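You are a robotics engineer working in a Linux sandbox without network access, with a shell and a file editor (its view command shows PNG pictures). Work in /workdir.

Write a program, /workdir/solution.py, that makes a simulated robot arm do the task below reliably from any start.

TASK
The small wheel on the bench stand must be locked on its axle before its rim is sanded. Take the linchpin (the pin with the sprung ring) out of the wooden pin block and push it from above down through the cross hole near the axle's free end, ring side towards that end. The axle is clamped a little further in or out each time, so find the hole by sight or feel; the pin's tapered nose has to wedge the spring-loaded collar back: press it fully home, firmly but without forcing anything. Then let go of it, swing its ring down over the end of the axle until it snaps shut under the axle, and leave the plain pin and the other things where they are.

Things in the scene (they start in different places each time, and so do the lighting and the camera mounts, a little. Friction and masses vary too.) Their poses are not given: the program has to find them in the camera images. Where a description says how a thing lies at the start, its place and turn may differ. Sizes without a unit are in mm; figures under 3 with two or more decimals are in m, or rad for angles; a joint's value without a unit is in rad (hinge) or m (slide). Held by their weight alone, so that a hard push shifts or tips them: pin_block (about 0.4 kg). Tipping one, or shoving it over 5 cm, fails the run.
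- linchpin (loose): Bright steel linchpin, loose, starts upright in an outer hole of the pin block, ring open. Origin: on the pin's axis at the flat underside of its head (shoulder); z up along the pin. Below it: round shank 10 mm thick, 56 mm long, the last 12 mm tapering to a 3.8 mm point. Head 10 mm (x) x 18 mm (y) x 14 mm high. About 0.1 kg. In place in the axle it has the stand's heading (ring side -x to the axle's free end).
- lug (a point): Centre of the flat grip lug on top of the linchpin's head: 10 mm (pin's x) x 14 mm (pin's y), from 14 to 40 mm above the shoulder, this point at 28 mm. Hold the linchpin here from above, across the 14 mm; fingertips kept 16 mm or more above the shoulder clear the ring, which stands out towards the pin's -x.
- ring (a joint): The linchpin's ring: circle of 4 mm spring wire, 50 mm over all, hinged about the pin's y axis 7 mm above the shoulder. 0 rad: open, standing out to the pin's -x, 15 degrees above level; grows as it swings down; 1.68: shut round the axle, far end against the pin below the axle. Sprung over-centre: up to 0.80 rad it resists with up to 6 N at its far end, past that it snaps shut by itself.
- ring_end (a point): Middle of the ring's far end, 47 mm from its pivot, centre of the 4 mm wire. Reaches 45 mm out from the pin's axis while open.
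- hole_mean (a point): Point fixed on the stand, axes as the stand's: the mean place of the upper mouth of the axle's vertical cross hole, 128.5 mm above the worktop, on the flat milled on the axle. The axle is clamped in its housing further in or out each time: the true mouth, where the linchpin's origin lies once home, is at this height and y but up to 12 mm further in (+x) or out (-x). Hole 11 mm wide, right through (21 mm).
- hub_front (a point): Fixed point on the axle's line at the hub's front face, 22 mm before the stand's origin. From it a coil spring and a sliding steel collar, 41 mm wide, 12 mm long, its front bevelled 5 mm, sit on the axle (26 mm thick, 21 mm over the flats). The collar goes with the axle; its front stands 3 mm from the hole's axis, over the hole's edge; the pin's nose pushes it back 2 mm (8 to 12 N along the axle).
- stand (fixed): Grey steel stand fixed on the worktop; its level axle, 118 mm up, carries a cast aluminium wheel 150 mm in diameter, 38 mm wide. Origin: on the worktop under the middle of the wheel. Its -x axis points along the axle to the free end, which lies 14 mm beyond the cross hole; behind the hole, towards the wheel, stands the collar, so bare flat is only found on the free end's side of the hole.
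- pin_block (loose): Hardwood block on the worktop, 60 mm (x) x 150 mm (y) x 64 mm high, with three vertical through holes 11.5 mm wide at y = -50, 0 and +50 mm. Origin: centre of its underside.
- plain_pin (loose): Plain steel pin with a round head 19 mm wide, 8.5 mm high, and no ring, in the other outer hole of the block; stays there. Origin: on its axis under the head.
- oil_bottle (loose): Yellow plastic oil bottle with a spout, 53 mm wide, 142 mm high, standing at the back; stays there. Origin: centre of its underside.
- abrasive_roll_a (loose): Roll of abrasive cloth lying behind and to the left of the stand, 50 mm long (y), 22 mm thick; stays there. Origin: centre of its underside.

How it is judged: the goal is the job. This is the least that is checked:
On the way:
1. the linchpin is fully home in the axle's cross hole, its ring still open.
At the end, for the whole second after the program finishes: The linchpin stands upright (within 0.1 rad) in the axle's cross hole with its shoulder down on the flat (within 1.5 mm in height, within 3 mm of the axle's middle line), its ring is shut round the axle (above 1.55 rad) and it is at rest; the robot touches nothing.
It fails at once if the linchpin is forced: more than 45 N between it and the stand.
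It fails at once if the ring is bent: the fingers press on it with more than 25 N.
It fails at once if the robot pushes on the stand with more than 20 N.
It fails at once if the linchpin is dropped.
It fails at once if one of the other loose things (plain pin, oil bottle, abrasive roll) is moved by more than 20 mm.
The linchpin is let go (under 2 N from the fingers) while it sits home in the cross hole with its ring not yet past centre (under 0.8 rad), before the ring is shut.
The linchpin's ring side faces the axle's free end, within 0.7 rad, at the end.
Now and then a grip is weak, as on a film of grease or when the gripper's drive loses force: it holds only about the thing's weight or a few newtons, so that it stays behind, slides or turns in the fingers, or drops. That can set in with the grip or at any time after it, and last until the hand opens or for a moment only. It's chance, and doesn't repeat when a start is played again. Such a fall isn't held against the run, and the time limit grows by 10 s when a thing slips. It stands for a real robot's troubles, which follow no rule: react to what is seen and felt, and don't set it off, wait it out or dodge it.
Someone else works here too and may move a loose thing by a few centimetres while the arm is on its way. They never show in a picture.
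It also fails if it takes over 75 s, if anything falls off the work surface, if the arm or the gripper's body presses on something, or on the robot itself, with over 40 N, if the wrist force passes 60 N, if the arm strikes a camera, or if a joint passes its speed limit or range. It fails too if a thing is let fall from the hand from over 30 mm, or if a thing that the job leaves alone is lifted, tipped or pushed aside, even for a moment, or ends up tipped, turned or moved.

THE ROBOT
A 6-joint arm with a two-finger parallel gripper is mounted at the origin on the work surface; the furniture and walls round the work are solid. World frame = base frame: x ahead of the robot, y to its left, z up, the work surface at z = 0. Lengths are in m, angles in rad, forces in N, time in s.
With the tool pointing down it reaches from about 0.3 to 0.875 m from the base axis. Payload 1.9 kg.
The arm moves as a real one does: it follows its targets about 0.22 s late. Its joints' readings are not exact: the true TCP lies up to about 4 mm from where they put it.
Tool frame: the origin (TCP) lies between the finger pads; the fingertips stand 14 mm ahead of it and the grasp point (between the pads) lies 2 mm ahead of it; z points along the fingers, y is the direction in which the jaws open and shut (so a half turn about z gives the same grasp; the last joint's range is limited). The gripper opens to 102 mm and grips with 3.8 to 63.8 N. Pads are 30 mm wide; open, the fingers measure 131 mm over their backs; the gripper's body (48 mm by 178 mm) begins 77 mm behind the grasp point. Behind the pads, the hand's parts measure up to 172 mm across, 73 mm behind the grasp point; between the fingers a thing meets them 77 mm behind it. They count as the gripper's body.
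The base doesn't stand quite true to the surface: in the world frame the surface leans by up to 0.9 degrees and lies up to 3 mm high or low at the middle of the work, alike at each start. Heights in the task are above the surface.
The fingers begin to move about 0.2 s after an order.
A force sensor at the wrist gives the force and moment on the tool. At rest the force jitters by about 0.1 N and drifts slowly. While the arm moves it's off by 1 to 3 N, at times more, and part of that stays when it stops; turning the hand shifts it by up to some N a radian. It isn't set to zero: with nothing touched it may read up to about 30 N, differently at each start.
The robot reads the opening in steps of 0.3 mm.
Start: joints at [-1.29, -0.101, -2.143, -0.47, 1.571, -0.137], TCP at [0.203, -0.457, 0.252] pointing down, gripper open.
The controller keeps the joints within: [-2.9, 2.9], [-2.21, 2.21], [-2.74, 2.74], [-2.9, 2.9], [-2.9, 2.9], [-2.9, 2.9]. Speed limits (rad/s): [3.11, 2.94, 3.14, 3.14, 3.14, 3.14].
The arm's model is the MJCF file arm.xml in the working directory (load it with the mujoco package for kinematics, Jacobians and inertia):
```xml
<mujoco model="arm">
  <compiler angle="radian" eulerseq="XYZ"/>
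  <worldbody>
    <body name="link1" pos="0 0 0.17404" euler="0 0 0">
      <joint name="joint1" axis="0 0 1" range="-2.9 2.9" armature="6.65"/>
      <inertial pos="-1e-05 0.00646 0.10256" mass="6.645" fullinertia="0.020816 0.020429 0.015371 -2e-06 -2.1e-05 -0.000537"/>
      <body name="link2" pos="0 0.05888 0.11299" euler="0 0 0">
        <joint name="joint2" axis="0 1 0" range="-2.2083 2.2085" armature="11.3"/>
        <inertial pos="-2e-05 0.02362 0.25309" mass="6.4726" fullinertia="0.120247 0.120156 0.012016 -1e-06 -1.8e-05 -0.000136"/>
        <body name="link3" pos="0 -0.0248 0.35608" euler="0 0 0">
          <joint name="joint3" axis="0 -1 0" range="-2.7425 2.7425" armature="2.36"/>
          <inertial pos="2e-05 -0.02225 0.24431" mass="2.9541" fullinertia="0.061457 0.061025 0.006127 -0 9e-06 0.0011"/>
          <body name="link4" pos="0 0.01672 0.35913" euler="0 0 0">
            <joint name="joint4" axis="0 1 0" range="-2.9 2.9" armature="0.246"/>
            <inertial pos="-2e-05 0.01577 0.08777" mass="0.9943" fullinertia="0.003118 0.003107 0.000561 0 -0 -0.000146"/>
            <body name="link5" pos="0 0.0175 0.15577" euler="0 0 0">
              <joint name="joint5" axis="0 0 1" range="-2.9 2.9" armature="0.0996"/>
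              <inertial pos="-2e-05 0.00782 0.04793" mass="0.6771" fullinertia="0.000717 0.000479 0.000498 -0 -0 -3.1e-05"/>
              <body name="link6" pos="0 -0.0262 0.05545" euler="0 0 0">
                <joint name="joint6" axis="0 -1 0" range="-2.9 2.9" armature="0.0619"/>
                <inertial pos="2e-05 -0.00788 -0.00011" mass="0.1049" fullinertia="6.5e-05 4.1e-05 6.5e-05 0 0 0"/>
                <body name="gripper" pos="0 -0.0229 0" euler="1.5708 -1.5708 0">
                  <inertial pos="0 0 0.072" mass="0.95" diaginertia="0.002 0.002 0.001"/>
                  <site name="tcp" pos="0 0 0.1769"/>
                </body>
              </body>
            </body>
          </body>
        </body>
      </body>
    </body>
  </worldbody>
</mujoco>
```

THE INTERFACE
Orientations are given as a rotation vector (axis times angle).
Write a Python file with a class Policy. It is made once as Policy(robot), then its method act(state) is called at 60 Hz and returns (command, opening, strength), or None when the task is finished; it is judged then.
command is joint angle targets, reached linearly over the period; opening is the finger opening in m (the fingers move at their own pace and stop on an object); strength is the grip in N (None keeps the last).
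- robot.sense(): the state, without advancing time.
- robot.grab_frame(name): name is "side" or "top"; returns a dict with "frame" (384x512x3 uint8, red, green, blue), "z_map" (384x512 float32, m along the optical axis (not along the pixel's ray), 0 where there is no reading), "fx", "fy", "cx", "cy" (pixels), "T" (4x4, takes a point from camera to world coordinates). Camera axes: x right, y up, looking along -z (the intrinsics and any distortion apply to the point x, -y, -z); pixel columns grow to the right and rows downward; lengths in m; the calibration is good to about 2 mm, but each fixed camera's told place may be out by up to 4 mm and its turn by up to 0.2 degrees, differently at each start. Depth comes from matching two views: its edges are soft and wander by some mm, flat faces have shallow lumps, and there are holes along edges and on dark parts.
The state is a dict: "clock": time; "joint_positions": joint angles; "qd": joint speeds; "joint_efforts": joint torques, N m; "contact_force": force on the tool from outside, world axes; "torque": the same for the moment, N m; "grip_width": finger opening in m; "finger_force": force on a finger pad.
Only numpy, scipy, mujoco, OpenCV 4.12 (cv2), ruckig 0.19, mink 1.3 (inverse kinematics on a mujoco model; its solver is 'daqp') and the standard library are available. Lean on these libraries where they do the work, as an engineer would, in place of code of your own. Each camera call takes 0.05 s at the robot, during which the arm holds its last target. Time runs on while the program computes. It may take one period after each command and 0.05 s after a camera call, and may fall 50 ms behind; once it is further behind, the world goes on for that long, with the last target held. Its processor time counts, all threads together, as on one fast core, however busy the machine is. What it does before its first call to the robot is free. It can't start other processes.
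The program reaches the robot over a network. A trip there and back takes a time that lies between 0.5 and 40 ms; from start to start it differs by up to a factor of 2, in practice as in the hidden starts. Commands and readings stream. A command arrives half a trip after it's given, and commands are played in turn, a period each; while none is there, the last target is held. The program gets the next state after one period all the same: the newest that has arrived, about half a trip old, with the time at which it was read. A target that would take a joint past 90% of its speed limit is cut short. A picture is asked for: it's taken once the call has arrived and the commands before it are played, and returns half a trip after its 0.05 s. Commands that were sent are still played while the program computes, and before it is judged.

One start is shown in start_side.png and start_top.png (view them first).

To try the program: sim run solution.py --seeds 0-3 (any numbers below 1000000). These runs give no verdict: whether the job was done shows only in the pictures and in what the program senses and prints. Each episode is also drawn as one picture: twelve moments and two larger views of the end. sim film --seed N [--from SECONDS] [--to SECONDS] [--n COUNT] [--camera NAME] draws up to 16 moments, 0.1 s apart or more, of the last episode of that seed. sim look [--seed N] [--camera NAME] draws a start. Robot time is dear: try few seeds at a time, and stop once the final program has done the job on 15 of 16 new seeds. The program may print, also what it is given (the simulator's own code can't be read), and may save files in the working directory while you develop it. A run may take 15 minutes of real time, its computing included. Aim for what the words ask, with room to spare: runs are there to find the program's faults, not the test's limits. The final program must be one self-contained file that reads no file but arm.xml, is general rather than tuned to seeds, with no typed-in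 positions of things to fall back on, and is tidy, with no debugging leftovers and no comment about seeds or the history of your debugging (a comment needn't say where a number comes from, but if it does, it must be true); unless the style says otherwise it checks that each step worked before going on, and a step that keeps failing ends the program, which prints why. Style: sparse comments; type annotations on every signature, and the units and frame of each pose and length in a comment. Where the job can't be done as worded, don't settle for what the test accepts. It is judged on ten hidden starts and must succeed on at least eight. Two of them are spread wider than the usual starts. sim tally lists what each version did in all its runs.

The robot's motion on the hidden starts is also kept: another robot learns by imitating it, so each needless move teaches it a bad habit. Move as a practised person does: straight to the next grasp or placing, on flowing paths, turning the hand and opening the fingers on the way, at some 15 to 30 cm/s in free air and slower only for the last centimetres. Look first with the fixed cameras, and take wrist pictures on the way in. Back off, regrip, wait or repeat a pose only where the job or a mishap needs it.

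View /workdir/start_side.png

View /workdir/start_top.png

```bash
cd /workdir; ls -la; sim --help; sim run --help; sim film --help; sim look --help; nproc; python --version
```

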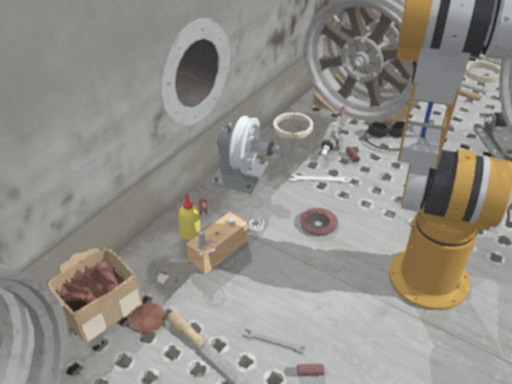

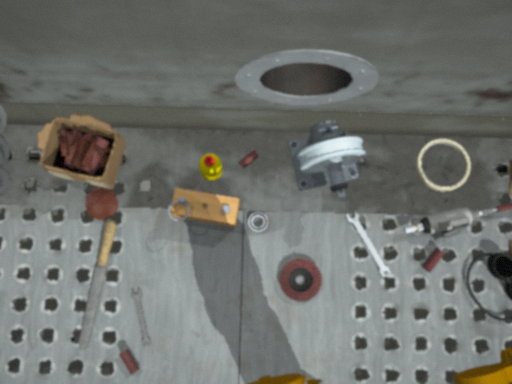

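```text
total 612
drwxr-xr-x  3 agent agent   4096 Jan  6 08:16 .
drwxr-xr-x 23 root  root    4096 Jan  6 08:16 ..
-rw-r--r--  1 agent agent   2091 Jan  1  1970 arm.xml
drwxr-xr-x  2 agent agent   4096 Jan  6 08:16 pics
-rw-r--r--  1 agent agent 313642 Jan  1  1970 start_side.png
-rw-r--r--  1 agent agent 293428 Jan  1  1970 start_top.png
usage: sim [-h] {run,look,film,tally} ...

positional arguments:
  {run,look,film,tally}

options:
  -h, --help            show this help message and exit
usage: sim run [-h] [--seeds SEEDS] [--film] program

positional arguments:
  program

options:
  -h, --help     show this help message and exit
  --seeds SEEDS
  --film
usage: sim film [-h] [--seed SEED] [--from START] [--to STOP] [--n N]
                [--camera CAMERA]

options:
  -h, --help       show this help message and exit
  --seed SEED
  --from START
  --to STOP
  --n N
  --camera CAMERA
usage: sim look [-h] [--seed SEED] [--camera CAMERA]

options:
  -h, --help       show this help message and exit
  --seed SEED
  --camera CAMERA
4
Python 3.13.15
```

```bash
cd /workdir; mkdir -p dev data; cat > dev/grab.py <<'E'
import numpy as np, pickle, time, os
class Policy:
    def __init__(s, robot):
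        s.r=robot; s.n=0
        fr={n:[robot.grab_frame(n) for _ in range(3)] for n in ("top","side")}
        st=robot.sense()
        print(st, [a for a in dir(robot) if not a.startswith('_')])
        k=len([f for f in os.listdir('/workdir/data') if f.startswith('g')])
        pickle.dump((fr,st),open(f'/workdir/data/g{k}.pkl','wb'))
        print(k, {a:b for a,b in fr['top'][0].items() if a not in('frame','z_map')}, fr['side'][0]['T'], fr['side'][0]['fx'])
    def act(s,st): return None
E
time sim run dev/grab.py --seeds 0-7; ls data pics
```

```text
seed 0: ran (1.64 s)
  peaks (forces smoothed over 0.04 s; joint_speed as a share of its limit): {'wrist_N': 0.03, 'joint_speed': 0.0}
  printed:
    {'clock': 0.3417, 'joint_positions': array([-1.29000606, -0.10130287, -2.14259878, -0.4697944 ,  1.57080239,
           -0.13700067]), 'qd': array([-3.99128652e-04,  1.07103486e-03, -1.47487914e-04,  7.04446606e-05,
            7.62534966e-04, -2.65935292e-03]), 'joint_efforts': array([ 1.23321851e-01, -1.85832551e+01,  2.11574473e+01, -4.52359430e+00,
           -6.56556484e-03,  3.24776991e-03]), 'contact_force': array([  5.30573216,  10.40504079, -17.2728848 ]), 'torque': array([ 0.3203433 , -0.01017594,  0.09580763]), 'finger_force': 0.0, 'grip_width': 0.10188799999999999} ['PlanningError', 'grab_frame', 'sense']
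    1 {'fx': 584.3457740447869, 'fy': 584.3457740447869, 'cx': 256.9160480741365, 'cy': 196.23725444613953, 'T': array([[ 0.00405843,  0.98849706, -0.15118559,  0.27819161],
           [-0.99998715,  0.00447107,  0.00238949,  0.10564723],
           [ 0.00303797,  0.15117395,  0.98850251,  1.39747266],
           [ 0.        ,  0.        ,  0.        ,  1.        ]])} [[-0.82081439  0.37518276 -0.43069901 -0.11457645]
     [-0.57116716 -0.5465619   0.61240359  0.88706498]
     [-0.0056404   0.74867081  0.66291794  0.98045536]
     [ 0.          0.          0.          1.        ]] 523.3020623591094
seed 1: ran (1.66 s)
  peaks (forces smoothed over 0.04 s; joint_speed as a share of its limit): {'wrist_N': 0.03, 'joint_speed': 0.0}
  printed:
    {'clock': 0.3583, 'joint_positions': array([-1.29000332, -0.1012967 , -2.1426    , -0.46978425,  1.57079595,
           -0.13700244]), 'qd': array([-3.01328113e-04, -1.51952411e-03, -4.56347343e-04, -1.10316597e-03,
           -4.65133706e-05, -6.59570294e-04]), 'joint_efforts': array([ 1.12525567e-01, -1.85888701e+01,  2.11619677e+01, -4.49711772e+00,
            1.24598799e-02,  1.06056630e-02]), 'contact_force': array([ 1.83496219, -9.88693088, -4.43809522]), 'torque': array([ 0.02349323, -0.00865053,  0.01812839]), 'finger_force': 0.0, 'grip_width': 0.10188799999999999} ['PlanningError', 'grab_frame', 'sense']
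    0 {'fx': 584.3457740447869, 'fy': 584.3457740447869, 'cx': 256.9160480741365, 'cy': 196.23725444613953, 'T': array([[-0.0191779 ,  0.99176061, -0.12666133,  0.2804189 ],
           [-0.99979637, -0.01822749,  0.00865842,  0.09419953],
           [ 0.00627836,  0.12680159,  0.99190823,  1.39456798],
           [ 0.        ,  0.        ,  0.        ,  1.        ]])} [[-8.31054926e-01  3.76998460e-01 -4.08925262e-01 -9.68723761e-02]
     [-5.56189948e-01 -5.62419238e-01  6.11831140e-01  8.92281366e-01]
     [ 6.71963493e-04  7.35905403e-01  6.77084032e-01  1.00327710e+00]
     [ 0.00000000e+00  0.00000000e+00  0.00000000e+00  1.00000000e+00]] 523.3020623591094
seed 2: ran (1.64 s)
  peaks (forces smoothed over 0.04 s; joint_speed as a share of its limit): {'wrist_N': 0.03, 'joint_speed': 0.0}
  printed:
    {'clock': 0.3417, 'joint_positions': array([-1.29000934, -0.10130222, -2.14260572, -0.46978396,  1.57079299,
           -0.13699876]), 'qd': array([-0.00112672,  0.00152793,  0.00153152,  0.00320129,  0.00027481,
           -0.00043044]), 'joint_efforts': array([ 1.05863572e-01, -1.85939464e+01,  2.11494023e+01, -4.51105055e+00,
            5.41472192e-03, -9.16669430e-03]), 'contact_force': array([ -0.53047758,  -3.83077631, -14.90219132]), 'torque': array([ 0.10684632, -0.22639939,  0.05635228]), 'finger_force': 0.0, 'grip_width': 0.10188799999999999} ['PlanningError', 'grab_frame', 'sense']
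    3 {'fx': 584.3457740447869, 'fy': 584.3457740447869, 'cx': 256.9160480741365, 'cy': 196.23725444613953, 'T': array([[-0.02886719,  0.98886144, -0.1460128 ,  0.26514462],
           [-0.99956614, -0.0294119 , -0.00157266,  0.08765111],
           [-0.00584965,  0.14590405,  0.98928145,  1.42132657],
           [ 0.        ,  0.        ,  0.        ,  1.        ]])} [[-0.8147139   0.38355647 -0.43488584 -0.09238758]
     [-0.57972226 -0.55530083  0.59629111  0.88599272]
     [-0.01278116  0.73791966  0.67476753  0.99798012]
     [ 0.          0.          0.          1.        ]] 523.3020623591094
seed 3: ran (1.66 s)
  peaks (forces smoothed over 0.04 s; joint_speed as a share of its limit): {'wrist_N': 0.03, 'joint_speed': 0.0}
  printed:
    {'clock': 0.3583, 'joint_positions': array([-1.29000457, -0.1012964 , -2.14260415, -0.46978626,  1.57079579,
           -0.13699799]), 'qd': array([ 0.0018057 , -0.00136516, -0.001161  ,  0.00035605,  0.00085231,
            0.00022669]), 'joint_efforts': array([ 9.65165626e-02, -1.85770691e+01,  2.11658153e+01, -4.50126139e+00,
            1.65425876e-02, -5.59053536e-04]), 'contact_force': array([ 4.87278706, -0.24146803,  0.39267523]), 'torque': array([-0.01250318, -0.06064244,  0.0418426 ]), 'finger_force': 0.0, 'grip_width': 0.10188799999999999} ['PlanningError', 'grab_frame', 'sense']
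    2 {'fx': 584.3457740447869, 'fy': 584.3457740447869, 'cx': 256.9160480741365, 'cy': 196.23725444613953, 'T': array([[-0.01250976,  0.99090821, -0.13395681,  0.28059103],
           [-0.99991038, -0.01303561, -0.0030492 ,  0.087097  ],
           [-0.00476768,  0.13390666,  0.99098248,  1.41654584],
           [ 0.        ,  0.        ,  0.        ,  1.        ]])} [[-0.78639382  0.43481565 -0.43877113 -0.11480886]
     [-0.61705656 -0.51989497  0.59072026  0.88264032]
     [ 0.02873951  0.73528536  0.67714804  0.99450363]
     [ 0.          0.          0.          1.        ]] 523.3020623591094
seed 4: ran (1.67 s)
  peaks (forces smoothed over 0.04 s; joint_speed as a share of its limit): {'wrist_N': 0.03, 'joint_speed': 0.0}
  printed:
    {'clock': 0.3667, 'joint_positions': array([-1.28999458, -0.10129838, -2.14260241, -0.4697911 ,  1.57079632,
           -0.13699977]), 'qd': array([-6.38206167e-05, -5.34585520e-04,  6.07864228e-05,  4.72883806e-04,
           -5.17974660e-04,  1.72395385e-03]), 'joint_efforts': array([ 1.02577589e-01, -1.85964658e+01,  2.11648788e+01, -4.52673042e+00,
           -7.08562820e-03,  1.38145188e-03]), 'contact_force': array([-12.42713531,  -1.04753774,  -3.84252676]), 'torque': array([-0.04593351,  0.31624152,  0.0816976 ]), 'finger_force': 0.0, 'grip_width': 0.10188799999999999} ['PlanningError', 'grab_frame', 'sense']
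    6 {'fx': 584.3457740447869, 'fy': 584.3457740447869, 'cx': 256.9160480741365, 'cy': 196.23725444613953, 'T': array([[-0.03127937,  0.98773942, -0.15294588,  0.28217917],
           [-0.99949769, -0.03013041,  0.00982485,  0.09269476],
           [ 0.00509607,  0.15317636,  0.98818573,  1.39202723],
           [ 0.        ,  0.        ,  0.        ,  1.        ]])} [[-0.80180701  0.41134684 -0.43347352 -0.10775859]
     [-0.59703312 -0.52030383  0.61060247  0.89424077]
     [ 0.02563146  0.74838339  0.66277095  1.00386639]
     [ 0.          0.          0.          1.        ]] 523.3020623591094
seed 5: ran (1.66 s)
  peaks (forces smoothed over 0.04 s; joint_speed as a share of its limit): {'wrist_N': 0.03, 'joint_speed': 0.0}
  printed:
    {'clock': 0.3583, 'joint_positions': array([-1.29000152, -0.10130082, -2.14260543, -0.469792  ,  1.57079447,
           -0.13700416]), 'qd': array([ 8.90150077e-04,  1.88397998e-03,  7.64725015e-04,  1.21373492e-03,
            4.75964221e-05, -7.21577657e-04]), 'joint_efforts': array([ 1.22820223e-01, -1.85829242e+01,  2.11607927e+01, -4.49443232e+00,
            4.40932641e-03, -5.84513736e-03]), 'contact_force': array([  2.09694539, -12.22578007,  -2.19041387]), 'torque': array([-0.85345584, -0.09079178, -0.33704942]), 'finger_force': 0.0, 'grip_width': 0.10188799999999999} ['PlanningError', 'grab_frame', 'sense']
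    4 {'fx': 584.3457740447869, 'fy': 584.3457740447869, 'cx': 256.9160480741365, 'cy': 196.23725444613953, 'T': array([[-0.01832865,  0.98725596, -0.15808143,  0.25619896],
           [-0.99983037, -0.01781074,  0.00469237,  0.09326343],
           [ 0.00181702,  0.15814062,  0.98741493,  1.4216498 ],
           [ 0.        ,  0.        ,  0.        ,  1.        ]])} [[-0.8243875   0.38153984 -0.41810596 -0.08493469]
     [-0.56594044 -0.56844029  0.59714911  0.88227216]
     [-0.0098321   0.72890533  0.68454389  0.98796188]
     [ 0.          0.          0.          1.        ]] 523.3020623591094
seed 6: ran (1.67 s)
  peaks (forces smoothed over 0.04 s; joint_speed as a share of its limit): {'wrist_N': 0.03, 'joint_speed': 0.0}
  printed:
    {'clock': 0.3667, 'joint_positions': array([-1.29000315, -0.10129493, -2.14260495, -0.46979093,  1.57079973,
           -0.1369975 ]), 'qd': array([ 0.0005064 ,  0.00245442,  0.00088587, -0.00126815, -0.0006253 ,
            0.00090602]), 'joint_efforts': array([ 1.12680285e-01, -1.85799728e+01,  2.11698529e+01, -4.50703343e+00,
            1.30971130e-03,  4.78463134e-03]), 'contact_force': array([-5.48368626, 13.93190228,  1.6161332 ]), 'torque': array([ 0.41971587,  0.22106594, -0.43088764]), 'finger_force': 0.0, 'grip_width': 0.10188799999999999} ['PlanningError', 'grab_frame', 'sense']
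    5 {'fx': 584.3457740447869, 'fy': 584.3457740447869, 'cx': 256.9160480741365, 'cy': 196.23725444613953, 'T': array([[ 0.02288287,  0.98950329, -0.14268712,  0.26485905],
           [-0.99973658,  0.02239556, -0.0050205 ,  0.07404011],
           [-0.00177224,  0.14276442,  0.98975511,  1.42106429],
           [ 0.        ,  0.        ,  0.        ,  1.        ]])} [[-0.8013524   0.41348674 -0.43227659 -0.11073233]
     [-0.59815474 -0.54575643  0.58682265  0.88014426]
     [ 0.00672566  0.72882003  0.68467228  1.00307568]
     [ 0.          0.          0.          1.        ]] 523.3020623591094
seed 7: ran (1.64 s)
  peaks (forces smoothed over 0.04 s; joint_speed as a share of its limit): {'wrist_N': 0.03, 'joint_speed': 0.0}
  printed:
    {'clock': 0.3417, 'joint_positions': array([-1.29000008, -0.10129712, -2.1426026 , -0.46978867,  1.5707969 ,
           -0.13700091]), 'qd': array([ 0.00023024,  0.00092688, -0.00098697,  0.00213184, -0.00040413,
           -0.00040893]), 'joint_efforts': array([ 1.16770737e-01, -1.85968011e+01,  2.11654950e+01, -4.49050232e+00,
           -4.56859554e-03, -1.07767480e-02]), 'contact_force': array([ 2.99199319, -9.67692993,  1.17619845]), 'torque': array([-0.22935953, -0.07698918, -0.0923484 ]), 'finger_force': 0.0, 'grip_width': 0.10188799999999999} ['PlanningError', 'grab_frame', 'sense']
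    7 {'fx': 584.3457740447869, 'fy': 584.3457740447869, 'cx': 256.9160480741365, 'cy': 196.23725444613953, 'T': array([[-0.01631549,  0.99106457, -0.13238132,  0.28221215],
           [-0.99952781, -0.01271855,  0.02797135,  0.10417934],
           [ 0.02603771,  0.13277518,  0.99080411,  1.39074994],
           [ 0.        ,  0.        ,  0.        ,  1.        ]])} [[-0.79469755  0.41754428 -0.44058209 -0.11234121]
     [-0.60656397 -0.51857298  0.60262941  0.86692997]
     [ 0.0231505   0.74614934  0.665376    0.97348972]
     [ 0.          0.          0.          1.        ]] 523.3020623591094
8 run
data:
g0.pkl
g1.pkl
g2.pkl
g3.pkl
g4.pkl
g5.pkl
g6.pkl
g7.pkl

pics:

real	0m24.402s
user	0m0.020s
sys	0m0.008s
```

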